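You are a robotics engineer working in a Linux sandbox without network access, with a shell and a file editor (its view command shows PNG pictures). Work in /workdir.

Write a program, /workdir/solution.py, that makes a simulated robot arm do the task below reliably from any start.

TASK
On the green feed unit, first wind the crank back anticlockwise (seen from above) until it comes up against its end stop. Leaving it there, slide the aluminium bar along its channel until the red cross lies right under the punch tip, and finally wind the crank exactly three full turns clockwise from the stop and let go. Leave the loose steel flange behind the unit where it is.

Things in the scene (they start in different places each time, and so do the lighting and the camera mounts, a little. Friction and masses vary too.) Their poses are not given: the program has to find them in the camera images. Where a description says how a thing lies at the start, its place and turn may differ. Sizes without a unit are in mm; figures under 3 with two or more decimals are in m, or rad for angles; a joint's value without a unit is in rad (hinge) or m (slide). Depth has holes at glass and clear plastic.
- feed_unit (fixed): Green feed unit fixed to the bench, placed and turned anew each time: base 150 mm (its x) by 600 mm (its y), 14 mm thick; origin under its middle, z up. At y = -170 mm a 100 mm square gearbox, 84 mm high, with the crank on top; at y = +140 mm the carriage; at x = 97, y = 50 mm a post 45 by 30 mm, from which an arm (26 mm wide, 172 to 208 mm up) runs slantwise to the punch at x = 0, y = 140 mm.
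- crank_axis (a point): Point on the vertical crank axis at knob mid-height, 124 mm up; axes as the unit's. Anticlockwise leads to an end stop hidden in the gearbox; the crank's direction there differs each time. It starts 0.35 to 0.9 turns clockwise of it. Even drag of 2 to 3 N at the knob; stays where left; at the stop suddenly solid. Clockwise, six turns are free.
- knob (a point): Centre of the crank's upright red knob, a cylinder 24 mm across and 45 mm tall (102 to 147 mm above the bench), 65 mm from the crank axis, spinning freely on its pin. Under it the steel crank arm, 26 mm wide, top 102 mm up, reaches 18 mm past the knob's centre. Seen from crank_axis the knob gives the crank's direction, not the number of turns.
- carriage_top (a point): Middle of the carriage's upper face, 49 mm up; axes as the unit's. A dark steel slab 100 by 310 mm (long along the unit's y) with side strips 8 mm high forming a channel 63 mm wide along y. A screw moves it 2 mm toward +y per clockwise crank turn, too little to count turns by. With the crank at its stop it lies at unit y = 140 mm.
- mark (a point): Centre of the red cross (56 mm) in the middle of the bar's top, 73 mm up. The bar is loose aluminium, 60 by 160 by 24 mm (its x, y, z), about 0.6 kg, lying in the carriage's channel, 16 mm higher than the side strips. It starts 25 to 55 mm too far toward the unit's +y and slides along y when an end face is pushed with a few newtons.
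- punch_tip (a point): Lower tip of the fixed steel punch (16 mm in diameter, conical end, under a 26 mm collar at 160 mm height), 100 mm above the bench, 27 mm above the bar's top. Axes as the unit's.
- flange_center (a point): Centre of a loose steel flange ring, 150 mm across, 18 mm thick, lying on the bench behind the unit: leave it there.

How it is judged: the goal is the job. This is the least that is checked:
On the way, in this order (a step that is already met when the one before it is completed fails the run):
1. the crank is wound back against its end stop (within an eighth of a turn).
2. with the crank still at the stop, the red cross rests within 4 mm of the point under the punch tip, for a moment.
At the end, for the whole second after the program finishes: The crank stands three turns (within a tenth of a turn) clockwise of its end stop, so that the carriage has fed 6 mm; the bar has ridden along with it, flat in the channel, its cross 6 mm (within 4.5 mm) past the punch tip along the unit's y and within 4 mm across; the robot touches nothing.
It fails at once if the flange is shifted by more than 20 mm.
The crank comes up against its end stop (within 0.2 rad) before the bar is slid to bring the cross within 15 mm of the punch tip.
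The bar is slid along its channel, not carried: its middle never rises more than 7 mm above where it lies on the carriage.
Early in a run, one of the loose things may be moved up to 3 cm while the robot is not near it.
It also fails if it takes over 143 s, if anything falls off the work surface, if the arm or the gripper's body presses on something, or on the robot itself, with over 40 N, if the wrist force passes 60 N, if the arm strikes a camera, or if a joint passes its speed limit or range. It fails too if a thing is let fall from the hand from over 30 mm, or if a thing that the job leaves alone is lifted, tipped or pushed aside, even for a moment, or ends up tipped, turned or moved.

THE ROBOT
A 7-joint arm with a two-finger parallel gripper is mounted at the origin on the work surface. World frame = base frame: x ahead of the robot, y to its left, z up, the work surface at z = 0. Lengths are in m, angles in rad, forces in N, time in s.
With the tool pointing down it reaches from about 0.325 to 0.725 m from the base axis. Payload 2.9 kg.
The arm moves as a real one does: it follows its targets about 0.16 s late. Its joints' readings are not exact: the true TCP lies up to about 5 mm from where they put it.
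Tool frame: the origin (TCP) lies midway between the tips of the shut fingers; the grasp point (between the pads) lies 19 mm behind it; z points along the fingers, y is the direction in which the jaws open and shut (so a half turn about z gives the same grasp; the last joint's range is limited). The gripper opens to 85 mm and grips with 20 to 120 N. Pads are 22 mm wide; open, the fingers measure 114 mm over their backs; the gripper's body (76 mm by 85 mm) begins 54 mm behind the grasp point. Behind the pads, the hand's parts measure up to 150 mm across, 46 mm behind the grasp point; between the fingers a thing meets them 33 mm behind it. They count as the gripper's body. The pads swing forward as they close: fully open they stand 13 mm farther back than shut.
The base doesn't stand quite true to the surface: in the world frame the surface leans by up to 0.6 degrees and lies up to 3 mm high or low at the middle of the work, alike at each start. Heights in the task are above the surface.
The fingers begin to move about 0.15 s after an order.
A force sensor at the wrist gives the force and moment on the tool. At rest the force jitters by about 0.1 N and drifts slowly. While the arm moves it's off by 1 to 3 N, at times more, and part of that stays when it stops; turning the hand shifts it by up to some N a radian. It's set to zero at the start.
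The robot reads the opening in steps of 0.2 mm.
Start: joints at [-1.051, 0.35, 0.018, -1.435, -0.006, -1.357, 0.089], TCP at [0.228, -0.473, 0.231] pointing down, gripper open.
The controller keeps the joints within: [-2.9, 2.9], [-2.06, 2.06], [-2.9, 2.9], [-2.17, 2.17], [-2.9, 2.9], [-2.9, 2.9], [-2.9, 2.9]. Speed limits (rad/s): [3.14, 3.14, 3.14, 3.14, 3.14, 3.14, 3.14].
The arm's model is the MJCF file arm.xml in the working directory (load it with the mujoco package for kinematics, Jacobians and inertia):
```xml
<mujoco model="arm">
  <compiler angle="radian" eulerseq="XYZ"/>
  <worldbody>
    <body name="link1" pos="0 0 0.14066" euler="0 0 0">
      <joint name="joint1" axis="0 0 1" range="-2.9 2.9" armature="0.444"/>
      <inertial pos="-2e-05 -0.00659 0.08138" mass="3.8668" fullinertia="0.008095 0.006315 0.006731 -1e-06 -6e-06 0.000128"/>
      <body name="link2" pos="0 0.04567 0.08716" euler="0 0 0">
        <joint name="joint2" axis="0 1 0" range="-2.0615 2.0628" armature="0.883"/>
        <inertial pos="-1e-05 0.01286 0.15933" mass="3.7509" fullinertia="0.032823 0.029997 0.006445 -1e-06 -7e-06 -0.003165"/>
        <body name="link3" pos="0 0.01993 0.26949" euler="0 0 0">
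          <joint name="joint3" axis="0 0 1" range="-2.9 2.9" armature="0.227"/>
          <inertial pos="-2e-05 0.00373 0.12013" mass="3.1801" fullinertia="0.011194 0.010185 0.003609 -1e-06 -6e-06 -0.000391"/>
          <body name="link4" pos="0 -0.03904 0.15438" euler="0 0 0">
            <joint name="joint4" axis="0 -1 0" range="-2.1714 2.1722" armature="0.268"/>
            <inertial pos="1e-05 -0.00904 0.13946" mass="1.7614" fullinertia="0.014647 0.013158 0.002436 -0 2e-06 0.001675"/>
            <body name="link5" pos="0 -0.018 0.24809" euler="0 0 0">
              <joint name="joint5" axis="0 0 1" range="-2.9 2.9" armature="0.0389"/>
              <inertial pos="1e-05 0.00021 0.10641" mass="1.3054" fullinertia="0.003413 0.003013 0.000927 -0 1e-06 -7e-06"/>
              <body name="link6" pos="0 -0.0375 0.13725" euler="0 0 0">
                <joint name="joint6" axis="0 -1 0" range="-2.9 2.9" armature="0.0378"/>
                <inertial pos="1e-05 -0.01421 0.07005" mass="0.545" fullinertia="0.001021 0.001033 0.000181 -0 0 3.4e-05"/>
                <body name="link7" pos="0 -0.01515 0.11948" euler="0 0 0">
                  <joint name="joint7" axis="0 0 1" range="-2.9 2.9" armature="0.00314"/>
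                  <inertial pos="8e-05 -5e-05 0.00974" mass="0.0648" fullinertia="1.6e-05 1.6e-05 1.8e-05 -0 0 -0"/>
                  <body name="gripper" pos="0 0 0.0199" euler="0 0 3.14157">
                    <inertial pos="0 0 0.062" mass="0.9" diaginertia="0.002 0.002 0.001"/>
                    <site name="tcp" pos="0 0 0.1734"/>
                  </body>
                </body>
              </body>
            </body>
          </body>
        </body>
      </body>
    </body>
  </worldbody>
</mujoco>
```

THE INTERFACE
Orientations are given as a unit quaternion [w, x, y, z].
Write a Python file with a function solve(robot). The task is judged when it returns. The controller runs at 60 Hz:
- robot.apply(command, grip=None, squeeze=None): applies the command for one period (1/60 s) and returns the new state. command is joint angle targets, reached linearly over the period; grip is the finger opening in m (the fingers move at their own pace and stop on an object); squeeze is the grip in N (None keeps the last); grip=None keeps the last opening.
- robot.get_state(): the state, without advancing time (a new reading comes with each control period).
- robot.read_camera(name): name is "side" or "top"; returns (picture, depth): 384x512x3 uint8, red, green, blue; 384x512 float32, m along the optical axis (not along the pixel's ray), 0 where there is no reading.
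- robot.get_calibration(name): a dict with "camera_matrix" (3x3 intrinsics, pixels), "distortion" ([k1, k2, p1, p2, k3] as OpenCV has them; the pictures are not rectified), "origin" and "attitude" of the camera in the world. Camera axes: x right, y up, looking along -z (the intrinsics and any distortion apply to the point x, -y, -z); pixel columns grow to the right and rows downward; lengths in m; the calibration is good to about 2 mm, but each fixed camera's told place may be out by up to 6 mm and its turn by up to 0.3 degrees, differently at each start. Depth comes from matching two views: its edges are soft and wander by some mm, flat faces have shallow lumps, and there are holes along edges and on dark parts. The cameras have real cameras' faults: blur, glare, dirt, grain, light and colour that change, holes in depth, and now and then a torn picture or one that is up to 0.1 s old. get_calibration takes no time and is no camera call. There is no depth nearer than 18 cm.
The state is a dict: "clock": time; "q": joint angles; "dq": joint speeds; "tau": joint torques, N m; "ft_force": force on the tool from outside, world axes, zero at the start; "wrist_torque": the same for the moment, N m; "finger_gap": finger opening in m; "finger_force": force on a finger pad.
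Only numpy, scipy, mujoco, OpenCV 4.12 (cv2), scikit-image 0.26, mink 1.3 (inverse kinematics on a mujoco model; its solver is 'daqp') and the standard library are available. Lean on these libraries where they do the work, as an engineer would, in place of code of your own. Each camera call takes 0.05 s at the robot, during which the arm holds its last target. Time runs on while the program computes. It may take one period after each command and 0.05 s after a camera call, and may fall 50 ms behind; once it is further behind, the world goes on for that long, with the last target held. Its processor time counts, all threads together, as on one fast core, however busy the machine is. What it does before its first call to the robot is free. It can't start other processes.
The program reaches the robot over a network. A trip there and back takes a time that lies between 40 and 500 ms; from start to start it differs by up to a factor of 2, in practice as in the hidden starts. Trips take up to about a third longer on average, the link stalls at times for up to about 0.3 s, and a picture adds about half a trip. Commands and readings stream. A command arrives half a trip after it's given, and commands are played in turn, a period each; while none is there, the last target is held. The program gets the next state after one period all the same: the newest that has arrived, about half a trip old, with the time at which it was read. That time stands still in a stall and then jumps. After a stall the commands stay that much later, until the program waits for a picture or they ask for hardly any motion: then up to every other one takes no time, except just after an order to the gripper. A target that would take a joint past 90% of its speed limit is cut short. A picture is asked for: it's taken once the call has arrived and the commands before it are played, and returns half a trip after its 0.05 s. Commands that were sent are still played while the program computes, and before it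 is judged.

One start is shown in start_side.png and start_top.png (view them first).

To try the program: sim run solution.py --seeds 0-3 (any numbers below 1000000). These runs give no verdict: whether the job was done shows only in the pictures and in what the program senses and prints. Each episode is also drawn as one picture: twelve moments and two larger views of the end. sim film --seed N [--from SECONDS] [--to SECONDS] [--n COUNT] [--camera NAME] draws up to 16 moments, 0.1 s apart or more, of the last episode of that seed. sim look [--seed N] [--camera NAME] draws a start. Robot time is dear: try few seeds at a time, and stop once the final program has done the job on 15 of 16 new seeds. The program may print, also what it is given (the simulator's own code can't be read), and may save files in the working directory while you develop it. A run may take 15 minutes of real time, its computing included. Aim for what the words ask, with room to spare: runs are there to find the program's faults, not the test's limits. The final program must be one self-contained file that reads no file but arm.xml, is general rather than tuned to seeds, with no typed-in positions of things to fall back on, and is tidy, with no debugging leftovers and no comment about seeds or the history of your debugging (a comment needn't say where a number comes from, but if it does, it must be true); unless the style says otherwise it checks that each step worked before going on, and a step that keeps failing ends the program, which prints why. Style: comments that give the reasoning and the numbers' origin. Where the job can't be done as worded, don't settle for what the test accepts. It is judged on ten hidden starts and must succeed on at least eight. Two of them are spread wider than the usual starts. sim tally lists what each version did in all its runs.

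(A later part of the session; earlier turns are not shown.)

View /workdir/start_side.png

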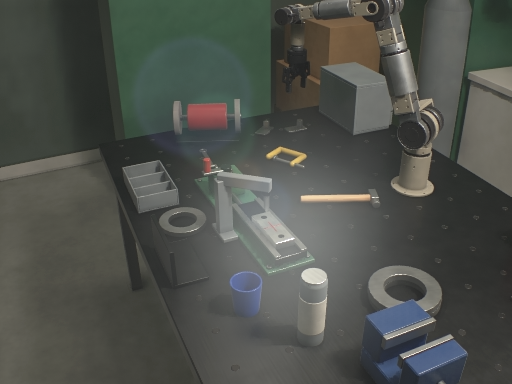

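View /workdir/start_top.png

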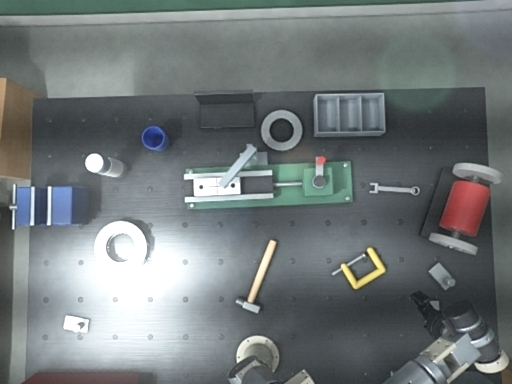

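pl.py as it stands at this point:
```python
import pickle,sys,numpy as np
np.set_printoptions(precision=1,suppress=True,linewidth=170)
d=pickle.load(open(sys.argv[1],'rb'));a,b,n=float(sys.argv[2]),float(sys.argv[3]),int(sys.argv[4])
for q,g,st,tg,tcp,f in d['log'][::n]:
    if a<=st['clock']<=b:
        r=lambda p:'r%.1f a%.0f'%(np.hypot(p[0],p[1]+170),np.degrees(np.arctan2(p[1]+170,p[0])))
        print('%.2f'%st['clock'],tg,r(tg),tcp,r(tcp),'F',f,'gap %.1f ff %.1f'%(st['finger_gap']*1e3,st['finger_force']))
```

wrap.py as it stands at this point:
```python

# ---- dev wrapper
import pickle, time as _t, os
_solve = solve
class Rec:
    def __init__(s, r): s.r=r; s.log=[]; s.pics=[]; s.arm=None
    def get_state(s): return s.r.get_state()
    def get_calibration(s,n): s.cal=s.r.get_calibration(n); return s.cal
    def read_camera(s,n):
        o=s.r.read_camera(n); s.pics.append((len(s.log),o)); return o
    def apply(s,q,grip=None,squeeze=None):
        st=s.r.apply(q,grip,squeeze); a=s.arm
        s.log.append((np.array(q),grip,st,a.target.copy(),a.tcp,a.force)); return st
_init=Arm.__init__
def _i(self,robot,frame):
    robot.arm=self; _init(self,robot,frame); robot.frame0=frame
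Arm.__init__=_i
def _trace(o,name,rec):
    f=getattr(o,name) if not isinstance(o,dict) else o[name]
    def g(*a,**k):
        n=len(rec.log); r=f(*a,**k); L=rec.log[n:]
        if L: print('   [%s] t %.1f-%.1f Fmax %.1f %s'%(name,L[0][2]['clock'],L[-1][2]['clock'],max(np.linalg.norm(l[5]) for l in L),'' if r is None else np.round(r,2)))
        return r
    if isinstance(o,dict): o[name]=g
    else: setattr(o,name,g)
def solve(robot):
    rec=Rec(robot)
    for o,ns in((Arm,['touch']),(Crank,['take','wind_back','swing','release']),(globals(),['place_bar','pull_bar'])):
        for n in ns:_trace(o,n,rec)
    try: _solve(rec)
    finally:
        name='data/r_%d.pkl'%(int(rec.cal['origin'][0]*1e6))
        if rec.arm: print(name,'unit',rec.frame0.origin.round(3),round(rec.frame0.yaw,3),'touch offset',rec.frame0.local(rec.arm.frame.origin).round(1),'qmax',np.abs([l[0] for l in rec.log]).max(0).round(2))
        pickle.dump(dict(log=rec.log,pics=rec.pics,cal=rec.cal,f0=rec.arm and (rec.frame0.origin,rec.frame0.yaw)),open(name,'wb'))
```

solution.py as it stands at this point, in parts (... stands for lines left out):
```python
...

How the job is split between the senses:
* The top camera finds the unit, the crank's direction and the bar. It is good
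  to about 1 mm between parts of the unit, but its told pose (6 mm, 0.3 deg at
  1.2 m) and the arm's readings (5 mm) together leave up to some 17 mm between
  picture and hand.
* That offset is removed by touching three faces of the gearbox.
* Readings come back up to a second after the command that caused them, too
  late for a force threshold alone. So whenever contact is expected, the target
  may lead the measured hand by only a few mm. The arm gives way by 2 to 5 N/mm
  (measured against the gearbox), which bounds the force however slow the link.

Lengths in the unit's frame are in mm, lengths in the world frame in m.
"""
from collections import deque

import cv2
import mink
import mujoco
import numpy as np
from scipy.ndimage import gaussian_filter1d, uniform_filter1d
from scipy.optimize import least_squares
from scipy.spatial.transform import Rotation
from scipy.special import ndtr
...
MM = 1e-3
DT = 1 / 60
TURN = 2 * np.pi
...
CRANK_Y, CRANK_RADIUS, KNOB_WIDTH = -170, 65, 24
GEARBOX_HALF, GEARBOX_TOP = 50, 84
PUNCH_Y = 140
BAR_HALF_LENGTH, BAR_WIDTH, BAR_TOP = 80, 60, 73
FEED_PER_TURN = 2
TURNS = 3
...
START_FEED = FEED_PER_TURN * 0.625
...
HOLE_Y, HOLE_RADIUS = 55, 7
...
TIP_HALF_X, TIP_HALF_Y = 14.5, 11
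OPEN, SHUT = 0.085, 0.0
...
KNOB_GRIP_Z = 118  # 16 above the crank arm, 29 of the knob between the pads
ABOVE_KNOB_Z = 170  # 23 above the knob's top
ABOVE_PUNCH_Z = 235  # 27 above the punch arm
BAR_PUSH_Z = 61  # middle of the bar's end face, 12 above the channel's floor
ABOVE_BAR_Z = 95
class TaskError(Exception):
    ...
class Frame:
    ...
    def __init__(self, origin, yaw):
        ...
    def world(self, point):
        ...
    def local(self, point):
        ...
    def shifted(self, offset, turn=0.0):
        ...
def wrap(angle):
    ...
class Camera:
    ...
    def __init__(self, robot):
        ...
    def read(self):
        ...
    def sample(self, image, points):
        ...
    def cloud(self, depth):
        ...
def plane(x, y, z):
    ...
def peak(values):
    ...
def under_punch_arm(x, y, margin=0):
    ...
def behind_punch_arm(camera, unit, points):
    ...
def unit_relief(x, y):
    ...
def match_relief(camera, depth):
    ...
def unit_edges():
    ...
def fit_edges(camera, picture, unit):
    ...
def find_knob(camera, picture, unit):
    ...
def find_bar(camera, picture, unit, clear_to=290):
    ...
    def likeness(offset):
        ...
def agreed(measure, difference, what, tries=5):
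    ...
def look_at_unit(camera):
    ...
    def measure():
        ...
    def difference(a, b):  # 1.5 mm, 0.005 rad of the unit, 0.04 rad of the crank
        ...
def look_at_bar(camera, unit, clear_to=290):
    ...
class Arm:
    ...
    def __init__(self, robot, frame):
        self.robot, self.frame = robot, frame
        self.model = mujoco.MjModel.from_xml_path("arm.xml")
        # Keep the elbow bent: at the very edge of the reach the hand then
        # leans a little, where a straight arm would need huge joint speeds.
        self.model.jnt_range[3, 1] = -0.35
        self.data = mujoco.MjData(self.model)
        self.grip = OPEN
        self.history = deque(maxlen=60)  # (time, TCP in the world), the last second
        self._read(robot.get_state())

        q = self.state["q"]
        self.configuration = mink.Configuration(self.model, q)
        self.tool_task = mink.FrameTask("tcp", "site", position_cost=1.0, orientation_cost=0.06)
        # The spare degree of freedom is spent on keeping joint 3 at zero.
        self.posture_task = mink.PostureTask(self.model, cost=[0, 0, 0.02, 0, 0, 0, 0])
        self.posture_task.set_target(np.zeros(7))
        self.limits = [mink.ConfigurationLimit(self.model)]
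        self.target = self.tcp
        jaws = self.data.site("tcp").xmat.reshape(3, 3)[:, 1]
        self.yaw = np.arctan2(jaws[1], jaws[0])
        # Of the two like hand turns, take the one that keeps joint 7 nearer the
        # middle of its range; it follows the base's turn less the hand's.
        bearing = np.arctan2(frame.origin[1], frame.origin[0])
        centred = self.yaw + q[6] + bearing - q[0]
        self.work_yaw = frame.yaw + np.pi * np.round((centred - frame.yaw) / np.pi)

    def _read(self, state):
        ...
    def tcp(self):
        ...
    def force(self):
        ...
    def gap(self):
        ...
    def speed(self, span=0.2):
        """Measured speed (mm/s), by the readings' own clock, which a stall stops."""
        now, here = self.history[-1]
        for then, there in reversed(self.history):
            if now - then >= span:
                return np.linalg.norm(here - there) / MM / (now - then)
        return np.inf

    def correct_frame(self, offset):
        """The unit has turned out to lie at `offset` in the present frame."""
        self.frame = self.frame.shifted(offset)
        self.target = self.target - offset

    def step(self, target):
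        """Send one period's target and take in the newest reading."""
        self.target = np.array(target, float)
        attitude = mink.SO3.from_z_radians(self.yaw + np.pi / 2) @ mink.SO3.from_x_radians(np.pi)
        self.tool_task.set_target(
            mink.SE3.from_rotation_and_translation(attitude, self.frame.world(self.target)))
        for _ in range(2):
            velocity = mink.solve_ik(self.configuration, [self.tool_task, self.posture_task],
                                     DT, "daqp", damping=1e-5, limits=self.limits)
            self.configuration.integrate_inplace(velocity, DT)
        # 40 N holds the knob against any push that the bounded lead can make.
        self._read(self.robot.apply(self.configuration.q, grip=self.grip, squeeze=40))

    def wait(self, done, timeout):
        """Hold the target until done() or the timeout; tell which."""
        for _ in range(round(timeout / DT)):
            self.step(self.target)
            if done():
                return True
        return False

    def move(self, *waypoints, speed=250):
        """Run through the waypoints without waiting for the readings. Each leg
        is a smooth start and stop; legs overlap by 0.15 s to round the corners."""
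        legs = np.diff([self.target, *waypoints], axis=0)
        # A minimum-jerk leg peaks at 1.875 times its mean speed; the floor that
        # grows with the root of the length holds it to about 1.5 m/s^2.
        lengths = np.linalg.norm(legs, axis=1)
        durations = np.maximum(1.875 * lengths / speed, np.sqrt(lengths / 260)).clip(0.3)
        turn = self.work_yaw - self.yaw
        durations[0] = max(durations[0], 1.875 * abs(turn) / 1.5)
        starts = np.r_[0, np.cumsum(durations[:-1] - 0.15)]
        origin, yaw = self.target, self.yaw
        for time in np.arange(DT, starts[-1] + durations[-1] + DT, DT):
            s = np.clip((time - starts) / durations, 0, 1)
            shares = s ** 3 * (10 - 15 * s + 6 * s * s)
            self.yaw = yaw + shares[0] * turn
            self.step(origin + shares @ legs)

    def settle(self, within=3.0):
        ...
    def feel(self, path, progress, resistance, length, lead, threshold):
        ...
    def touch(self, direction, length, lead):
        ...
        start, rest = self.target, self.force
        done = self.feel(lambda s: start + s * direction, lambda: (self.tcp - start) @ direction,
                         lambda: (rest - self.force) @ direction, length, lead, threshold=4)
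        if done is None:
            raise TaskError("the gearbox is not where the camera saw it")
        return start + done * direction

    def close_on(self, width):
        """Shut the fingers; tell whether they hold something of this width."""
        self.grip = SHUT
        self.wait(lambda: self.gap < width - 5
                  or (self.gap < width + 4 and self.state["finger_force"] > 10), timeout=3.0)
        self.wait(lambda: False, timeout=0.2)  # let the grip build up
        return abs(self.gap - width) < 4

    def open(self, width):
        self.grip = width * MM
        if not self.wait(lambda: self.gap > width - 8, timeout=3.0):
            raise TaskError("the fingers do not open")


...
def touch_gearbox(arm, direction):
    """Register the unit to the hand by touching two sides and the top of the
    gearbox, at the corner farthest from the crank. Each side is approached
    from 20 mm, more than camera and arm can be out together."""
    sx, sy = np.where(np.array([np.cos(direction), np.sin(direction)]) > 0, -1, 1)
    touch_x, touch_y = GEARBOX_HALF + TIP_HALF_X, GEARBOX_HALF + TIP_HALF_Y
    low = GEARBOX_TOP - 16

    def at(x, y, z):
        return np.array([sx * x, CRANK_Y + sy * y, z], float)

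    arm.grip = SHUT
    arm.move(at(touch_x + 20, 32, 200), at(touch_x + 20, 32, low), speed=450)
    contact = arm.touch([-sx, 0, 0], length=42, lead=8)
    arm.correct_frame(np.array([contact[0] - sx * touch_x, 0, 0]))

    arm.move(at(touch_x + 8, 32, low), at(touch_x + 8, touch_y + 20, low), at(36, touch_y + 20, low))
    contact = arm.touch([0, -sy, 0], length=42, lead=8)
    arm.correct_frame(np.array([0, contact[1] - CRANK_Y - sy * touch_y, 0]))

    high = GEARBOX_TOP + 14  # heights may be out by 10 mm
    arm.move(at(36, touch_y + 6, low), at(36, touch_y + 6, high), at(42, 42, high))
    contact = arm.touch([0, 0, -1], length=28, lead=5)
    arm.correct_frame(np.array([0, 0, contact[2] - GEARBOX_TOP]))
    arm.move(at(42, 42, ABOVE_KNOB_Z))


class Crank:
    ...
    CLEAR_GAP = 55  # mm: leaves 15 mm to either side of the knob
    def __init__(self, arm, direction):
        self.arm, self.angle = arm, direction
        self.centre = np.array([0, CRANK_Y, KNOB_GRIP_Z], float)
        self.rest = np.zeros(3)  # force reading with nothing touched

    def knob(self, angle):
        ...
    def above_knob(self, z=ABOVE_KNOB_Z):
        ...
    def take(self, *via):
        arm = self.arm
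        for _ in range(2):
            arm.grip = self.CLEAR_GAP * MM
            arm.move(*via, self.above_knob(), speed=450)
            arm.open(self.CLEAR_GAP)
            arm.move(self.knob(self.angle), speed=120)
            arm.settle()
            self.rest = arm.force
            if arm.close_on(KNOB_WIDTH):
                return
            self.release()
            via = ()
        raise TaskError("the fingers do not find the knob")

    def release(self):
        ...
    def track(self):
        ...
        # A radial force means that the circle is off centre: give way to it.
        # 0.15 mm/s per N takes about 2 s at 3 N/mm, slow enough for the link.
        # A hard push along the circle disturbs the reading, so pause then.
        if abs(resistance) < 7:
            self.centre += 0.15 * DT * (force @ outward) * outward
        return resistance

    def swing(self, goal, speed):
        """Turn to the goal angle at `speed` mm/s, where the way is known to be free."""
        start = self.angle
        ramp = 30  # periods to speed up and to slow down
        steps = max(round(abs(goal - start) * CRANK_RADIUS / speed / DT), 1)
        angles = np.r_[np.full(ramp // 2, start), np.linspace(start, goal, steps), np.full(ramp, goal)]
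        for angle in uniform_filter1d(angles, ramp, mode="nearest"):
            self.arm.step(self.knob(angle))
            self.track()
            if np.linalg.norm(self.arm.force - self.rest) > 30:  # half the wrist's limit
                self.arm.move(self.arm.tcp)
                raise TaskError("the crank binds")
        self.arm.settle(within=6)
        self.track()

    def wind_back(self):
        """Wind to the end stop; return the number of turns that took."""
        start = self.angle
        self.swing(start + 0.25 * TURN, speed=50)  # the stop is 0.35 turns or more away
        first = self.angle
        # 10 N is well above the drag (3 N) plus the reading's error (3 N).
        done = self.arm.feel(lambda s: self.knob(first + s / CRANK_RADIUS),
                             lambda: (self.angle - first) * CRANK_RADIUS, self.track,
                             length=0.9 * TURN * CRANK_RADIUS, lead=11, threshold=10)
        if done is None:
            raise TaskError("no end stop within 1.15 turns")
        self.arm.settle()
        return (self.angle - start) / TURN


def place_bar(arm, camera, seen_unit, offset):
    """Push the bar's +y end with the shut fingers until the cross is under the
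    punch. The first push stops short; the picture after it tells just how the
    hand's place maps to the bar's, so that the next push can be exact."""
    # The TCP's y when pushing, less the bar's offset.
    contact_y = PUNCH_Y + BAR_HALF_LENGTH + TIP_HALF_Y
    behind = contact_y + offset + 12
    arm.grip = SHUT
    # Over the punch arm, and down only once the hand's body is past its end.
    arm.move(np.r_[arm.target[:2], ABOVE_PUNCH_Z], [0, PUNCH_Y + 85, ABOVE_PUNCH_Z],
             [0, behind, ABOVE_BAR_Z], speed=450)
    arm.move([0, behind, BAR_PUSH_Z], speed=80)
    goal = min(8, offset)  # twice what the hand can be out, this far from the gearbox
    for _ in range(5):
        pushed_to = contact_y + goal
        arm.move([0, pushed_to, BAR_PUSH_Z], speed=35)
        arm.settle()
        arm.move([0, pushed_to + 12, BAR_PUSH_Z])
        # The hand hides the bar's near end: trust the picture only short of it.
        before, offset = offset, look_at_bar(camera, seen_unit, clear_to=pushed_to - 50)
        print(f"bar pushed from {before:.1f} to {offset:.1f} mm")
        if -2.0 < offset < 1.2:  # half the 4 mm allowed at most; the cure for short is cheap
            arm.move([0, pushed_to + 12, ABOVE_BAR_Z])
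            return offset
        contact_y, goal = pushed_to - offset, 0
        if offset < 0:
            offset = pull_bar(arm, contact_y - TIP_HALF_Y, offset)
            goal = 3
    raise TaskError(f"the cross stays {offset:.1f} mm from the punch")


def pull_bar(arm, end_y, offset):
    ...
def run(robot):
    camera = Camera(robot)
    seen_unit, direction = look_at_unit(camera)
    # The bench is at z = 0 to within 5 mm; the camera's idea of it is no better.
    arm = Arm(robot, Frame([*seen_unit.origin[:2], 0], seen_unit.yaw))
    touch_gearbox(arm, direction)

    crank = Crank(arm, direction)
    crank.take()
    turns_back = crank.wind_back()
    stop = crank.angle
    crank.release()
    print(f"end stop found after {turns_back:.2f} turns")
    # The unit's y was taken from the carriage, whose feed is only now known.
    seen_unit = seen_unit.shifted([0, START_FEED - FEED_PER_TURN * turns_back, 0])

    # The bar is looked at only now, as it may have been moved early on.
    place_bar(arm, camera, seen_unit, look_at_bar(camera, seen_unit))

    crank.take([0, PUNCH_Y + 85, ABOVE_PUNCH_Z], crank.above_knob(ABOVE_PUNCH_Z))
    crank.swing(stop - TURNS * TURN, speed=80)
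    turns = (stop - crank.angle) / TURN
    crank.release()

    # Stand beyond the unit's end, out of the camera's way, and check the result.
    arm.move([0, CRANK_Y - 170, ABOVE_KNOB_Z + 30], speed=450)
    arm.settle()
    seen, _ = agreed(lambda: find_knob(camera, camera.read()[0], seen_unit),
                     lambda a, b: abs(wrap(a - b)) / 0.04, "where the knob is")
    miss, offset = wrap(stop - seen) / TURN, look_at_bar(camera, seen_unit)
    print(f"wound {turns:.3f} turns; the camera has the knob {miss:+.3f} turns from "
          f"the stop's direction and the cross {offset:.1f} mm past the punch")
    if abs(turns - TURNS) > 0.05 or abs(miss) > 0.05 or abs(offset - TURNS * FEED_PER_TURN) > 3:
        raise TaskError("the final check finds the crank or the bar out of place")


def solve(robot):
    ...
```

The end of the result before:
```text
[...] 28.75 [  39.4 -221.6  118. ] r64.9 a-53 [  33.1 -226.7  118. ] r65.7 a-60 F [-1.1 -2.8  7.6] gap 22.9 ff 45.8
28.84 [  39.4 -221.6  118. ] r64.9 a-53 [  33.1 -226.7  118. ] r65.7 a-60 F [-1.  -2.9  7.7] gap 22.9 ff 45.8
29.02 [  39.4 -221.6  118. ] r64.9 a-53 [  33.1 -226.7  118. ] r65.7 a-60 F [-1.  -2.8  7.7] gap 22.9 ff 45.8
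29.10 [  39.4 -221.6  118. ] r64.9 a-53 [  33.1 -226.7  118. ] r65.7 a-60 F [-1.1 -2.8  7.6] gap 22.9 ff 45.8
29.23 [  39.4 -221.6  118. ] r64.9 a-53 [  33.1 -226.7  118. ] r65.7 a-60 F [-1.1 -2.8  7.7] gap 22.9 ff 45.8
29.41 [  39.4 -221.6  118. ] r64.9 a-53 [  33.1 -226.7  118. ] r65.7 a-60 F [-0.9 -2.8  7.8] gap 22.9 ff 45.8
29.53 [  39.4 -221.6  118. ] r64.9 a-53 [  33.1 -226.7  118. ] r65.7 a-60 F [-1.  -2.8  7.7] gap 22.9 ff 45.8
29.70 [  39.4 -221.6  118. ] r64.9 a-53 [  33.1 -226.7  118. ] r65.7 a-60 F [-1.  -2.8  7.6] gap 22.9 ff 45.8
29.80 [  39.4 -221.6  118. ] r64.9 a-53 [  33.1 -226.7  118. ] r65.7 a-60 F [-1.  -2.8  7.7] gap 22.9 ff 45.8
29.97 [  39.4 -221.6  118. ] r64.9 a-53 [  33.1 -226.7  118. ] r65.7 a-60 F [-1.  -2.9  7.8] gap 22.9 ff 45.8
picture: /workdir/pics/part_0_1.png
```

```bash
cd /workdir; cat > pj.py <<'E'
import pickle,sys,numpy as np
np.set_printoptions(precision=1,suppress=True,linewidth=200)
d=pickle.load(open(sys.argv[1],'rb'));a,b,n=float(sys.argv[2]),float(sys.argv[3]),int(sys.argv[4])
for q,g,st,tg,tcp,f in d['log'][::n]:
    if a<=st['clock']<=b:
        print('%.2f'%st['clock'],'qerr mrad',(q-st['q'])*1e3,'tau',st['tau'],'M',(st['wrist_torque']).round(2).tolist(),f)
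E
python pj.py data/r_514823.pkl 24 30 14;python pj.py data/r_514823.pkl 7.5 9 8; python pl.py data/r_514823.pkl 4 21 15
```

View /workdir/pics/film_10_1.png

```text
24.11 qerr mrad [ 0.2  0.2 -0.  -0.1 -0.1 -0.   0.1] tau [ -1.6 -20.5  -4.3   6.9  -0.1   1.   -0. ] M [-0.01, 0.0, 0.0] [-0.   0.   0.1]
24.33 qerr mrad [ 0.2  0.   0.  -0.  -0.1 -0.   0.1] tau [ -1.4 -20.5  -4.3   6.9  -0.2   1.   -0. ] M [0.01, 0.01, -0.0] [-0.  -0.1  0.3]
24.55 qerr mrad [ 0.2  0.  -0.  -0.  -0.1 -0.   0.1] tau [ -1.2 -20.5  -4.3   6.9  -0.2   1.    0. ] M [0.0, 0.01, 0.02] [-0.2 -0.   0.1]
24.79 qerr mrad [ 0.2  0.   0.  -0.  -0.3 -0.3  0.3] tau [ -1.  -20.5  -4.3   6.9  -0.3   0.9   0. ] M [0.11, -0.22, -0.01] [ 0.1 -0.1  0.1]
25.02 qerr mrad [-1.7  0.2  0.5 -0.2  0.2 -4.1  0.7] tau [ -1.  -20.5  -3.8   6.9  -0.2  -1.    0.1] M [-0.17, 0.1, 0.0] [ 0.1 -1.   2.7]
25.21 qerr mrad [-2.8  5.7  0.4  8.7  0.  -7.2 -0.9] tau [ -1.  -20.5  -3.8   6.9  -0.3  -1.7   0.1] M [-0.18, -0.29, -0.0] [ 2.1 -1.5  2.4]
25.38 qerr mrad [ -5.9  23.4   0.4  38.1  -0.  -17.2  -4. ] tau [ -1.  -20.5  -3.8   6.9  -0.2  -1.7   0.1] M [-0.16, -0.36, -0.0] [ 2.  -1.2  2.4]
25.62 qerr mrad [ -7.3  49.7   0.4  82.3  -0.  -34.   -5.2] tau [ -1.1 -20.1  -3.8   7.1  -0.2  -1.7   0.1] M [-0.16, -0.38, 0.0] [ 2.1 -1.3  2.5]
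25.93 qerr mrad [ -4.9  71.2   0.5 120.2  -0.  -43.3  -2.8] tau [ -2.3 -15.6  -3.6  13.   -0.3  -0.9  -0.1] M [0.22, -0.13, 0.01] [-0.1  0.7  9.6]
26.18 qerr mrad [  3.7  77.6   0.6 132.4   0.1 -45.5   5.4] tau [ -2.1 -15.8  -3.6  13.6  -0.2  -0.4  -0.1] M [0.28, 0.24, -0.01] [-2.2  1.6 10.5]
26.43 qerr mrad [ 14.3  75.    0.6 129.6   0.1 -45.1  14.4] tau [ -1.3 -16.7  -3.7  13.6  -0.2  -0.4  -0.1] M [0.29, 0.27, 0.0] [-2.4  1.4 10.3]
26.66 qerr mrad [ 24.2  70.5   0.5 123.3   0.  -42.9  23.8] tau [  2.1 -17.4  -3.8  13.8  -0.3  -0.3   0.1] M [0.36, 0.3, 0.01] [-1.8  1.9 10.7]
26.80 qerr mrad [ 34.9  73.7   0.5 129.8   0.1 -46.1  33.6] tau [  2.4 -17.8  -3.8  13.8  -0.3  -0.3   0.1] M [0.3, 0.37, -0.01] [-2.6  1.4 10.7]
27.08 qerr mrad [ 42.2  59.    0.5 105.2   0.1 -35.6  38.6] tau [  2.4 -18.7  -3.9  14.1  -0.2  -0.2   0.1] M [0.35, 0.45, -0.01] [-2.4  2.1 10.6]
27.33 qerr mrad [ 45.4  49.3   1.1  88.4   0.3 -28.7  40.8] tau [  3.3 -18.9  -3.2  14.3  -0.3  -0.2   0.1] M [0.18, 0.49, 0.0] [-2.6  0.9 10. ]
27.57 qerr mrad [ 37.9  33.    1.6  60.    2.5 -16.9  32.6] tau [  3.6 -19.9  -2.9  14.2  -0.3  -0.3   0.1] M [-0.04, 0.48, -0.01] [-2.4 -0.5  9.4]
27.74 qerr mrad [27.7 20.1  1.6 37.7  6.8 -7.3 22.3] tau [  3.8 -20.6  -2.9  14.3  -0.3  -0.5   0.1] M [-0.07, 0.42, -0.01] [-2.4 -0.4  8.5]
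28.06 qerr mrad [11.9  5.2  1.7 11.   8.1  1.2  5.7] tau [  4.5 -21.3  -2.9  13.8  -0.3  -1.    0.1] M [-0.46, 0.19, -0.0] [-1.2 -2.8  7.7]
28.27 qerr mrad [7.1 2.1 1.7 5.4 8.1 1.9 1. ] tau [  4.3 -21.4  -3.   13.8  -0.3  -1.    0.1] M [-0.44, 0.19, 0.01] [-1.2 -2.8  7.7]
28.54 qerr mrad [6.4 1.7 1.7 4.6 8.1 2.2 0.2] tau [  4.5 -21.4  -3.   13.8  -0.3  -1.    0.1] M [-0.44, 0.18, -0.0] [-1.  -2.8  7.7]
28.75 qerr mrad [6.4 1.6 1.7 4.6 8.1 2.2 0.2] tau [  4.5 -21.4  -3.   13.8  -0.3  -0.9   0.1] M [-0.43, 0.19, 0.0] [-1.1 -2.8  7.6]
28.98 qerr mrad [6.4 1.6 1.7 4.6 8.1 2.2 0.2] tau [  4.5 -21.3  -3.   13.8  -0.3  -1.    0.1] M [-0.45, 0.17, 0.01] [-1.1 -2.9  7.7]
29.17 qerr mrad [6.4 1.6 1.7 4.6 8.1 2.2 0.2] tau [  4.5 -21.4  -3.   13.8  -0.3  -1.    0.1] M [-0.42, 0.17, 0.0] [-1.  -2.8  7.6]
29.43 qerr mrad [6.4 1.6 1.7 4.6 8.1 2.2 0.2] tau [  4.5 -21.4  -3.   13.8  -0.3  -1.    0.1] M [-0.43, 0.17, 0.0] [-1.1 -2.9  7.7]
29.70 qerr mrad [6.4 1.6 1.7 4.6 8.1 2.2 0.2] tau [  4.5 -21.4  -3.   13.8  -0.3  -1.    0.1] M [-0.43, 0.18, 0.01] [-1.  -2.8  7.6]
29.90 qerr mrad [6.4 1.6 1.7 4.6 8.1 2.2 0.2] tau [  4.5 -21.4  -2.9  13.8  -0.3  -1.    0.1] M [-0.43, 0.2, 0.02] [-1.  -2.7  7.7]
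7.56 qerr mrad [ -3.4 -11.9   0.1 -21.9  -0.5   9.9  -3.5] tau [ -2.  -49.5  -4.3   6.8  -2.3   0.9  -0.1] M [0.0, 0.01, -0.0] [-0.4 -0.   0.1]
7.69 qerr mrad [ -3.8 -12.8   0.1 -23.4  -0.1  10.6  -3.8] tau [ -2.1 -49.6  -4.2   6.9  -2.    1.   -0.1] M [-0.0, 0.01, -0.0] [-0.1 -0.  -0.1]
7.83 qerr mrad [ -4.  -13.3   0.1 -24.3   0.3  10.9  -3.9] tau [ -2.1 -49.5  -4.2   6.8  -2.    0.9  -0.1] M [-0.01, 0.01, 0.01] [-0.2  0.   0.4]
7.97 qerr mrad [ -4.  -13.4   0.1 -24.4   0.3  11.   -4. ] tau [ -2.1 -49.4  -4.1   6.8  -1.9   0.9  -0.1] M [-0.01, 0.01, 0.0] [ 0.1 -0.1  0.1]
8.10 qerr mrad [ -4.  -13.2   0.1 -24.    0.3  10.8  -3.9] tau [ -2.1 -49.3  -4.1   6.8  -1.8   0.9  -0.1] M [-0.01, 0.01, 0.0] [-0.1 -0.   0.2]
8.21 qerr mrad [ -3.9 -13.    0.1 -23.7   0.3  10.7  -3.9] tau [ -2.1 -49.3  -4.    6.8  -1.8   0.9  -0.1] M [0.0, 0.01, 0.01] [-0.1  0.2 -0.1]
8.37 qerr mrad [ -4.  -11.8  -0.  -21.7   0.2   6.7  -1.7] tau [ -2.3 -49.7  -4.    6.2  -1.7   0.3  -0.1] M [-0.02, -0.44, 0.01] [ 1.8 -0.5 -1. ]
8.47 qerr mrad [ -4.5 -11.   -0.  -20.3   0.4   4.4   7.4] tau [ -2.3 -50.4  -4.    5.4  -1.7  -0.6   0.1] M [-0.34, -1.02, 0.03] [ 4.5 -2.8 -3. ]
8.60 qerr mrad [-1.7 -0.4 -0.1 -1.2  0.3 -6.6  9.7] tau [ -2.3 -50.9  -4.    4.6  -1.7  -1.3   0. ] M [-0.38, -1.56, 0.02] [ 7.4 -3.9 -4.5]
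8.73 qerr mrad [  0.2   7.3  -0.2  12.6   0.3 -15.1  11.5] tau [ -2.4 -51.4  -4.    4.   -1.6  -1.9  -0.1] M [-0.46, -2.01, 0.05] [ 9.7 -4.7 -5.8]
8.88 qerr mrad [  2.1  15.6  -0.2  27.7   0.4 -24.3  14.1] tau [ -2.3 -52.   -4.    3.5  -1.6  -2.5  -0. ] M [-0.59, -2.45, 0.06] [12.1 -5.7 -7.2]
4.12 [  84.5 -138.    74.1] r90.4 a21 [  69.  -141.1  200.2] r74.8 a23 F [ 0.6  0.2 -0.1] gap 0.0 ff 0.0
4.44 [  84.5 -138.    68. ] r90.4 a21 [  85.4 -135.6  194.2] r92.0 a22 F [ 0.1 -0.5  2.3] gap 0.0 ff 0.0
4.65 [  84.5 -138.    68. ] r90.4 a21 [  87.8 -136.9  145.8] r93.8 a21 F [ 1.6 -0.2  0.4] gap 0.0 ff 0.0
4.94 [  84.5 -138.    68. ] r90.4 a21 [  86.5 -136.8   76.6] r92.6 a21 F [-0.3  0.1 -1.3] gap 0.0 ff 0.0
5.20 [  84.5 -138.    68. ] r90.4 a21 [  85.4 -138.    69.3] r91.2 a21 F [0.  0.3 0.2] gap 0.0 ff 0.0
5.37 [  84.5 -138.    68. ] r90.4 a21 [  84.5 -138.7   68.6] r90.1 a20 F [-0.2 -0.   0.1] gap 0.0 ff 0.0
5.58 [  84.5 -138.    68. ] r90.4 a21 [  83.9 -139.5   68.2] r89.3 a20 F [ 0.1 -0.   0.2] gap 0.0 ff 0.0
5.94 [  79.5 -138.    68. ] r85.7 a22 [  83.4 -140.1   68. ] r88.6 a20 F [-0.4 -0.1 -0.2] gap 0.0 ff 0.0
6.17 [  77.1 -138.    68. ] r83.4 a23 [  84.3 -138.3   68. ] r90.1 a21 F [-0.  -0.  -0.1] gap 0.0 ff 0.0
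6.45 [  76.3 -138.    68. ] r82.8 a23 [  83.1 -137.4   66.3] r89.3 a21 F [0.2 0.2 0.3] gap 0.0 ff 0.0
6.70 [  73. -138.   68.] r79.7 a24 [  78.5 -136.1   64.3] r85.5 a23 F [-0.5 -0.2  0. ] gap 0.0 ff 0.0
6.94 [  70.4 -138.    68. ] r77.3 a24 [  77.  -137.4   67.2] r83.6 a23 F [-0.3  0.1 -0.1] gap 0.0 ff 0.0
7.19 [  68.9 -138.    68. ] r75.9 a25 [  75.6 -137.8   67.8] r82.1 a23 F [-0.2  0.1 -0.1] gap 0.0 ff 0.0
7.40 [  66.7 -138.    68. ] r74.0 a26 [  72.9 -137.9   68. ] r79.6 a24 F [-0.3 -0.1  0.1] gap 0.0 ff 0.0
7.69 [  64.1 -138.    68. ] r71.7 a27 [  70.5 -137.9   68. ] r77.5 a24 F [-0.1 -0.  -0.1] gap 0.0 ff 0.0
7.95 [  62.1 -138.    68. ] r69.9 a27 [  68.8 -138.1   68. ] r75.8 a25 F [-0.1 -0.1  0.2] gap 0.0 ff 0.0
8.18 [  60.3 -138.    68. ] r68.3 a28 [  66.9 -138.1   68. ] r74.1 a25 F [ 0.2 -0.   0. ] gap 0.0 ff 0.0
8.43 [  58.6 -138.    68. ] r66.8 a29 [  65.9 -138.    68.1] r73.2 a26 F [ 3.7 -2.2 -2.4] gap -0.0 ff 1.9
8.67 [  65.3 -138.    68. ] r72.8 a26 [  65.8 -138.1   68.2] r73.2 a26 F [ 8.7 -3.9 -5.2] gap -0.0 ff 4.4
8.93 [  70.1 -137.8   68. ] r77.2 a25 [  64.4 -138.    68.3] r71.9 a26 F [12.7 -6.6 -7.9] gap -0.0 ff 6.5
9.20 [  72.5 -100.3   68. ] r100.6 a44 [  64.4 -138.    68.3] r71.9 a26 F [16.2 -8.2 -9.5] gap -0.0 ff 7.9
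9.43 [ 43.7 -89.   68. ] r92.1 a62 [  64.5 -136.3   71.1] r72.8 a28 F [ 2.  -1.2 -1.2] gap -0.0 ff 0.7
9.69 [ 36. -89.  68.] r88.6 a66 [  68.9 -136.7   69.4] r76.5 a26 F [ 0.4 -0.2 -0.4] gap 0.0 ff 0.0
9.92 [ 36. -89.  68.] r88.6 a66 [  71.8 -103.4   64.9] r97.9 a43 F [ 0.1 -1.9 -0.6] gap 0.0 ff 0.0
10.18 [ 36. -89.  68.] r88.6 a66 [ 45.9 -84.7  66.2] r96.9 a62 F [-1.2  0.5  0.5] gap 0.0 ff 0.0
10.45 [ 36. -89.  68.] r88.6 a66 [ 37.4 -86.8  66.9] r91.2 a66 F [-0.  0. -0.] gap 0.0 ff 0.0
10.68 [ 36. -89.  68.] r88.6 a66 [ 36.1 -88.7  67.7] r89.0 a66 F [-0.2 -0.   0.1] gap 0.0 ff 0.0
10.94 [ 36.  -93.1  68. ] r84.9 a65 [ 36.  -89.1  68. ] r88.6 a66 F [-0. -0.  0.] gap 0.0 ff 0.0
11.17 [ 36. -96.  68.] r82.3 a64 [ 35.9 -89.2  68. ] r88.5 a66 F [-0.   0.  -0.1] gap 0.0 ff 0.0
11.41 [ 36.  -96.9  68. ] r81.5 a64 [ 35.9 -89.4  68. ] r88.3 a66 F [ 0.1  0.  -0.3] gap 0.0 ff 0.0
11.68 [ 36.  -98.4  68. ] r80.1 a63 [ 35.1 -93.1  68.6] r84.5 a65 F [-0.5 -0.3 -0.1] gap 0.0 ff 0.0
11.92 [  36.  -102.6   68. ] r76.5 a62 [ 35.9 -96.9  69.9] r81.5 a64 F [-0.2  0.2  0.2] gap 0.0 ff 0.0
12.17 [  36.  -104.5   68. ] r74.7 a61 [ 35.9 -97.4  68.5] r81.0 a64 F [-0.2  0.  -0.1] gap 0.0 ff 0.0
12.42 [  36.  -105.8   68. ] r73.6 a61 [ 36.  -98.6  68.1] r80.0 a63 F [-0.1 -0.1  0.2] gap 0.0 ff 0.0
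12.70 [  36.  -108.1   68. ] r71.6 a60 [  35.9 -102.5   68. ] r76.5 a62 F [-0.2  0.1  0.3] gap 0.0 ff 0.0
12.94 [  36.  -110.9   68. ] r69.2 a59 [  35.9 -104.6   68. ] r74.5 a61 F [-0.  -0.1  0.2] gap 0.0 ff 0.0
13.18 [  36.  -112.7   68. ] r67.6 a58 [  35.9 -105.8   68. ] r73.6 a61 F [-0.2  0.2  0.3] gap 0.0 ff 0.0
13.41 [  36.  -114.2   68. ] r66.4 a57 [  35.9 -107.6   68. ] r72.0 a60 F [-0.2  0.2 -0.1] gap 0.0 ff 0.0
13.62 [  36.  -116.5   68. ] r64.5 a56 [  35.9 -110.2   68. ] r69.7 a59 F [-0.  -0.2  0. ] gap 0.0 ff 0.0
13.95 [  36.  -119.1   68. ] r62.4 a55 [  35.9 -112.8   68. ] r67.5 a58 F [-0.2  0.2 -0. ] gap 0.0 ff 0.0
14.20 [  36. -121.   68.] r60.8 a54 [  35.9 -114.4   68. ] r66.2 a57 F [ 0.2 -0.1  0.3] gap 0.0 ff 0.0
14.32 [  36.  -122.3   68. ] r59.7 a53 [  36.  -115.2   68. ] r65.6 a57 F [-0.1  0.1  0. ] gap 0.0 ff 0.0
14.66 [  36.  -123.2   68. ] r59.1 a52 [  37.1 -115.5   67.8] r66.0 a56 F [-0.8  0.9  0.1] gap -0.0 ff 0.4
14.92 [  36. -121.   68.] r60.8 a54 [  37.6 -115.5   67.9] r66.2 a55 F [-0.6  8.3  2.9] gap 0.0 ff 4.2
15.17 [  36.  -108.5   68. ] r71.2 a60 [  37.6 -109.    67.9] r71.7 a58 F [-1.9 10.3  4.6] gap 0.0 ff 5.3
15.39 [  36.  -103.    82.5] r76.1 a62 [  37.6 -109.    67.9] r71.7 a58 F [-2.7 11.7  5.8] gap 0.0 ff 6.0
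15.68 [  41.2 -124.6   98. ] r61.3 a48 [  37.7 -108.9   67.9] r71.8 a58 F [-2.3  4.9  4. ] gap -0.0 ff 2.0
15.92 [  42. -128.   98.] r59.4 a45 [  35.9 -107.9   65.2] r71.7 a60 F [-0.3 -0.1 -0.5] gap 0.0 ff 0.0
16.18 [  42. -128.   98.] r59.4 a45 [  33.1 -105.8   85.1] r72.2 a63 F [-0.7  0.9  0.5] gap 0.0 ff 0.0
16.45 [  42. -128.   98.] r59.4 a45 [  41.9 -126.8  100.9] r60.2 a46 F [0.2 0.1 0.1] gap 0.0 ff 0.0
16.68 [  42. -128.   98.] r59.4 a45 [  42.1 -127.    99. ] r60.2 a46 F [-0.2 -0.7  0.2] gap 0.0 ff 0.0
16.93 [  42. -128.   98.] r59.4 a45 [  40.6 -130.2   98.3] r56.9 a44 F [ 0.2 -0.1  0.2] gap 0.0 ff 0.0
17.19 [  42. -128.   98.] r59.4 a45 [  40.7 -130.1   98.1] r57.0 a44 F [-0.1  0.   0. ] gap 0.0 ff 0.0
17.41 [  42.  -128.    95.3] r59.4 a45 [  40.8 -129.9   98. ] r57.2 a44 F [-0.1 -0.1 -0. ] gap 0.0 ff 0.0
17.70 [  42.  -128.    93.7] r59.4 a45 [  40.9 -129.8   98. ] r57.3 a45 F [-0.3  0.  -0. ] gap 0.0 ff 0.0
17.95 [  42.  -128.    93.2] r59.4 a45 [  40.9 -129.8   98. ] r57.3 a44 F [0.  0.1 0.2] gap 0.0 ff 0.0
18.20 [  42.  -128.    92.1] r59.4 a45 [  42.2 -130.4   96. ] r57.9 a43 F [-0.1 -0.   0.2] gap 0.0 ff 0.0
18.43 [  42.  -128.    90.9] r59.4 a45 [  42.6 -130.2   94.8] r58.3 a43 F [-0.2 -0.2  0.1] gap 0.0 ff 0.0
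18.66 [  42.  -128.    89.4] r59.4 a45 [  42.2 -128.7   93.6] r59.0 a44 F [-0.1 -0.2  0.1] gap 0.0 ff 0.0
18.95 [  42.  -128.    88.1] r59.4 a45 [  42.1 -128.    92.1] r59.5 a45 F [-0.1 -0.2  0.2] gap 0.0 ff 0.0
19.19 [  42.  -128.    86.8] r59.4 a45 [  42.1 -127.9   90.8] r59.5 a45 F [-0.3 -0.2  0.1] gap 0.0 ff 0.0
19.34 [  42.  -128.    85.5] r59.4 a45 [  42.  -127.9   89.9] r59.5 a45 F [-0.1 -0.1 -0.1] gap 0.0 ff 0.0
19.68 [  42.  -128.    84.4] r59.4 a45 [  42.  -127.9   88.1] r59.5 a45 F [-0.4 -0.1  0.2] gap 0.0 ff 0.0
19.95 [  42.  -128.    82.8] r59.4 a45 [  42.  -127.9   86.7] r59.5 a45 F [-0.2 -0.2  0.1] gap 0.0 ff 0.0
20.18 [  42.  -128.    81.5] r59.4 a45 [  42.  -127.9   85.8] r59.5 a45 F [-0.2  0.1  1.2] gap 0.0 ff 1.0
20.44 [  42. -128.   83.] r59.4 a45 [  42.  -127.9   85.7] r59.5 a45 F [-2.1  1.5  8.6] gap 0.0 ff 4.6
20.67 [  42.  -128.    85.5] r59.4 a45 [  42.1 -127.9   83.9] r59.5 a45 F [-4.2  2.3 14.8] gap 0.0 ff 7.5
20.85 [  42.  -128.   129.7] r59.4 a45 [  42.1 -127.9   83.9] r59.5 a45 F [-5.5  2.9 19. ] gap 0.0 ff 9.6
```

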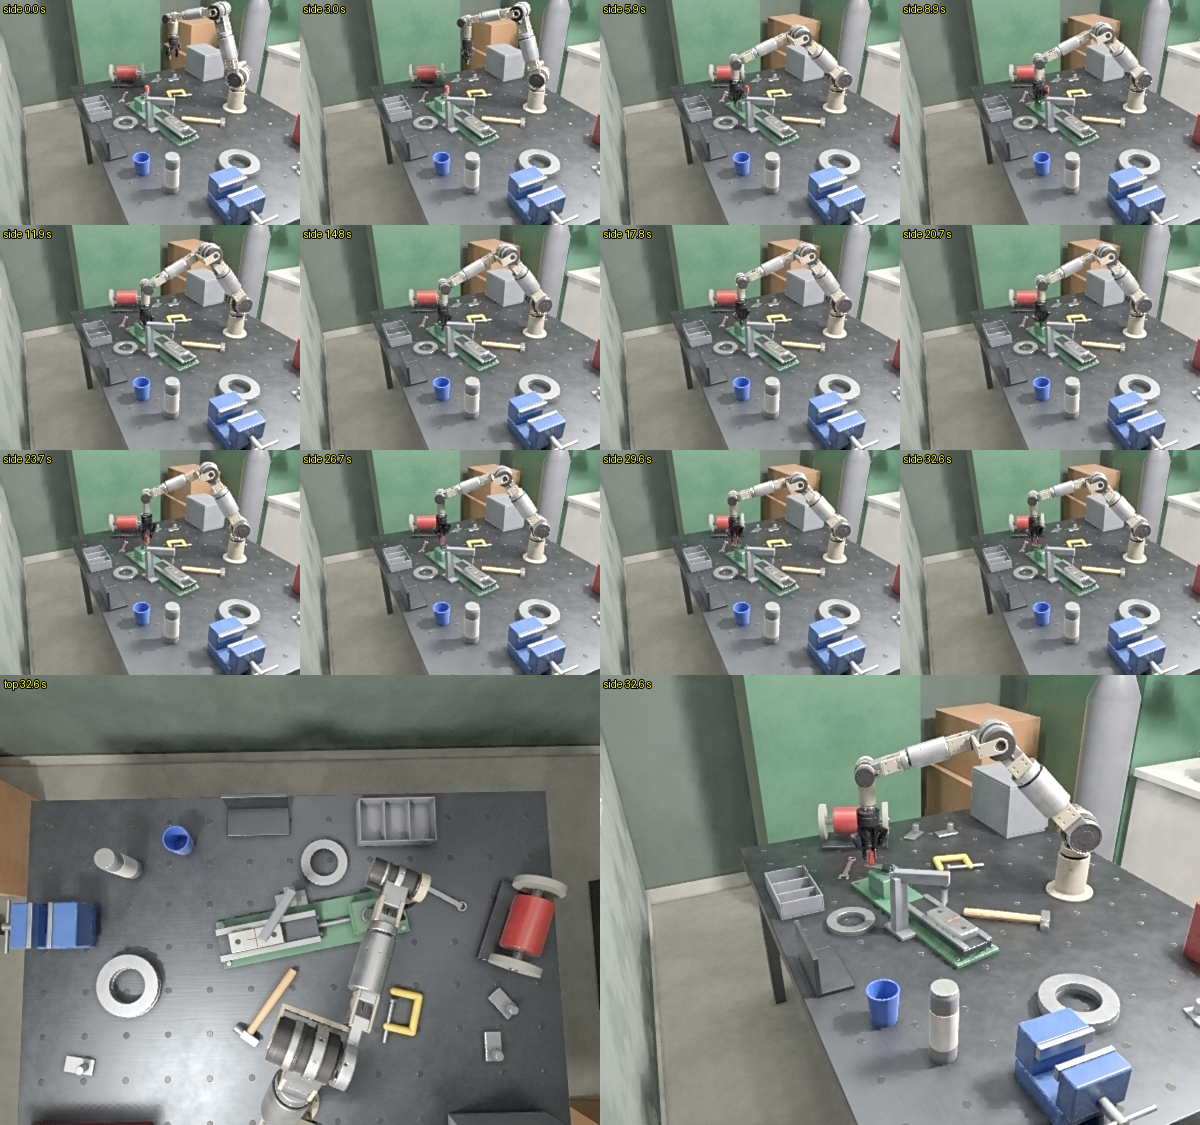

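```bash
cd /workdir; cat > ed.py <<'E'
s=open('solution.py').read()
def rep(a,b):
    global s
    assert s.count(a)==1,(s.count(a),a); s=s.replace(a,b)
def between(a,b,new):
    global s
    i=s.index(a); j=s.index(b,i); s=s[:i]+new+s[j:]
between("* Readings come back","Lengths in the unit's",'''* Readings come back up to a second after the command that caused them. The arm
  gives way by 2 to 5 N/mm (measured against the gearbox), so the force at a
  contact is set by how far the target runs on in that time. The program times
  the link and feels its way at a speed that keeps this run-on to a few mm.
* In contact the hand trails its target by up to about 10 mm (measured on the
  crank), so results are taken from the readings and never from the targets.

''')
rep('''        self.grip = OPEN
        self.history''','''        self.grip = OPEN
        self.delay = 0.85  # s from a command to its reading; the worst, until timed
        self.order = None  # a finger order being timed: [gap then, time since]
        self.history''')
rep('''    def correct_frame(''','''    def set_grip(self, opening):
        """Order the fingers, and time the link by their answer: they start
        0.15 s after an order, about as late as the arm follows its target."""
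        if opening != self.grip:
            self.grip, self.order = opening, [self.gap, 0.0]

    def correct_frame(''')
rep('''        # 40 N holds the knob against any push that the bounded lead can make.
        self._read(self.robot.apply(self.configuration.q, grip=self.grip, squeeze=40))
''','''        # 40 N on each pad keeps the knob from slipping when it meets the stop.
        self._read(self.robot.apply(self.configuration.q, grip=self.grip, squeeze=40))
        if self.order:
            self.order[1] += DT
            if abs(self.gap - self.order[0]) > 1:
                self.delay, self.order = self.order[1], None
''')
between("    def feel(","    def close_on",'''    def feel(self, path, resistance, length, run_on, threshold):
        """Follow path(s), s from 0 to length (mm), until something solid stops
        the hand; tell whether it did. The target gets at most `run_on` mm
        further than the readings know, even after a stall of 0.3 s."""
        speed = run_on / (self.delay + 0.3)
        for s in np.arange(0, length + run_on, speed * DT):
            self.step(path(s))
            # The force reading wanders by some N, so the hand must also have
            # stopped, unless the force is beyond doubt.
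            force = resistance()
            if (force > threshold and self.speed() < speed / 2) or force > threshold + 6:
                return True
        return False

    def touch(self, direction, length, run_on):
        """Feel along a straight line; return where the TCP was stopped."""
        direction = np.asarray(direction, float)
        self.settle()
        start, rest = self.target, self.force
        if not self.feel(lambda s: start + s * direction, lambda: (rest - self.force) @ direction,
                         length, run_on, threshold=3.5):
            raise TaskError("the gearbox is not where the camera saw it")
        contact = self.tcp
        self.move(start + ((contact - start) @ direction - 3) * direction)
        return contact

''')
rep("        self.grip = SHUT\n        self.wait","        self.set_grip(SHUT)\n        self.wait")
rep("self.grip = width * MM","self.set_grip(width * MM)")
rep("arm.grip = self.CLEAR_GAP * MM","arm.set_grip(self.CLEAR_GAP * MM)")
s=s.replace("arm.grip = SHUT","arm.set_grip(SHUT)")
s=s.replace("lead=8","run_on=8").replace("lead=5","run_on=5")
between("    def swing(","def place_bar",'''    def swing(self, goal, speed):
        """Steer to the goal angle at `speed` mm/s, where the way is known to be
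        free. Does not wait for the readings."""
        ramp = 30  # periods to speed up and to slow down
        steps = max(round(abs(goal - self.aim) * CRANK_RADIUS / speed / DT), 2)
        angles = np.pad(np.linspace(self.aim, goal, steps), ramp // 2, mode="edge")
        for self.aim in uniform_filter1d(angles, ramp, mode="nearest"):
            self.arm.step(self.knob(self.aim))
            self.track()
            if np.linalg.norm(self.arm.force - self.rest) > 35:  # the wrist's limit is 60 N
                self.arm.move(self.arm.tcp)
                raise TaskError("the crank binds")

    def come_to_rest(self):
        self.arm.settle(within=15)
        self.track()

    def wind_back(self):
        """Wind to the end stop; return the number of turns that took."""
        start = self.angle
        self.swing(start + 0.25 * TURN, speed=50)  # the stop is 0.35 turns or more away
        # 8 N is above the drag (3 N) plus the reading's error (3 N).
        if not self.arm.feel(lambda s: self.knob(self.aim + s / CRANK_RADIUS), self.track,
                             length=0.9 * TURN * CRANK_RADIUS, run_on=10, threshold=8):
            raise TaskError("no end stop within 1.15 turns")
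        found = self.angle
        self.arm.move(self.knob(found))  # take the push off at once
        self.arm.pause(self.arm.delay)
        self.come_to_rest()
        # The run-on has now been played: only a solid stop leaves the knob here.
        if abs(self.angle - found) * CRANK_RADIUS > 3:
            raise TaskError("what felt like the end stop gave way")
        self.aim = self.angle
        return (self.angle - start) / TURN

    def wind_to(self, goal):
        """Wind to the goal angle, then make up what the hand trails by."""
        self.swing(goal, speed=80)
        self.come_to_rest()
        for _ in range(2):
            if abs(goal - self.angle) < 0.005 * TURN:
                break
            self.swing(self.aim + goal - self.angle, speed=30)
            self.arm.pause(self.arm.delay)
            self.come_to_rest()


''')
rep('''    def move(self, *way''','''    def pause(self, time):
        self.wait(lambda: False, time)

    def move(self, *way''')
rep("self.wait(lambda: False, timeout=0.2)  #","self.pause(0.2)  #")
rep('''        self.arm, self.angle = arm, direction
''','''        self.arm = arm
        self.angle = self.aim = direction  # as measured, and as steered
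''')
rep("crank.swing(stop - TURNS * TURN, speed=80)","crank.wind_to(stop - TURNS * TURN)")
rep('''        pushed_to = contact_y + goal
        arm.move([0, pushed_to, BAR_PUSH_Z], speed=35)
        arm.settle()
''','''        arm.move([0, contact_y + goal, BAR_PUSH_Z], speed=35)
        arm.pause(arm.delay)
        arm.settle(within=10)
        pushed_to = arm.tcp[1]
''')
open('solution.py','w').write(s)
E
python ed.py; sed -i "s/'swing','release'/'wind_to','release'/" wrap.py; cat solution.py wrap.py > t.py; sim run t.py --seeds 1
```

```text
seed 1: ran (92.15 s, 0.35 s of it while the program computed)
  peaks (forces smoothed over 0.04 s; joint_speed as a share of its limit): {'wrist_N': 24.93, 'joint_speed': 0.38}
  printed:
       [touch] t 4.3-9.3 Fmax 11.4 [  65.9  -137.99   68.12]
       [touch] t 10.2-16.3 Fmax 12.0 [  37.58 -115.53   67.88]
       [touch] t 17.0-22.2 Fmax 10.9 [  42.04 -127.94   85.74]
       [take] t 22.8-26.8 Fmax 16.3 
       [wind_back] t 26.8-44.9 Fmax 25.2 0.59
       [release] t 45.0-46.2 Fmax 7.9 
    end stop found after 0.59 turns
    bar pushed from 35.8 to 9.2 mm
    bar pushed from 9.2 to 0.3 mm
       [place_bar] t 47.9-60.1 Fmax 4.6 0.3
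       [take] t 60.2-65.4 Fmax 4.2 
       [wind_to] t 65.4-83.5 Fmax 25.8 
       [release] t 83.5-84.8 Fmax 10.9 
    wound 3.000 turns; the camera has the knob +0.004 turns from the stop's direction and the cross 6.5 mm past the punch
    data/r_514823.pkl unit [ 0.527 -0.06   0.   ] 0.179 touch offset [ 1.4 -6.5  1.7] qmax [1.04 0.88 0.   1.71 0.   1.61 1.89]
seed 1 drawn, picture: /workdir/pics/film_11_1.png
1 run
```

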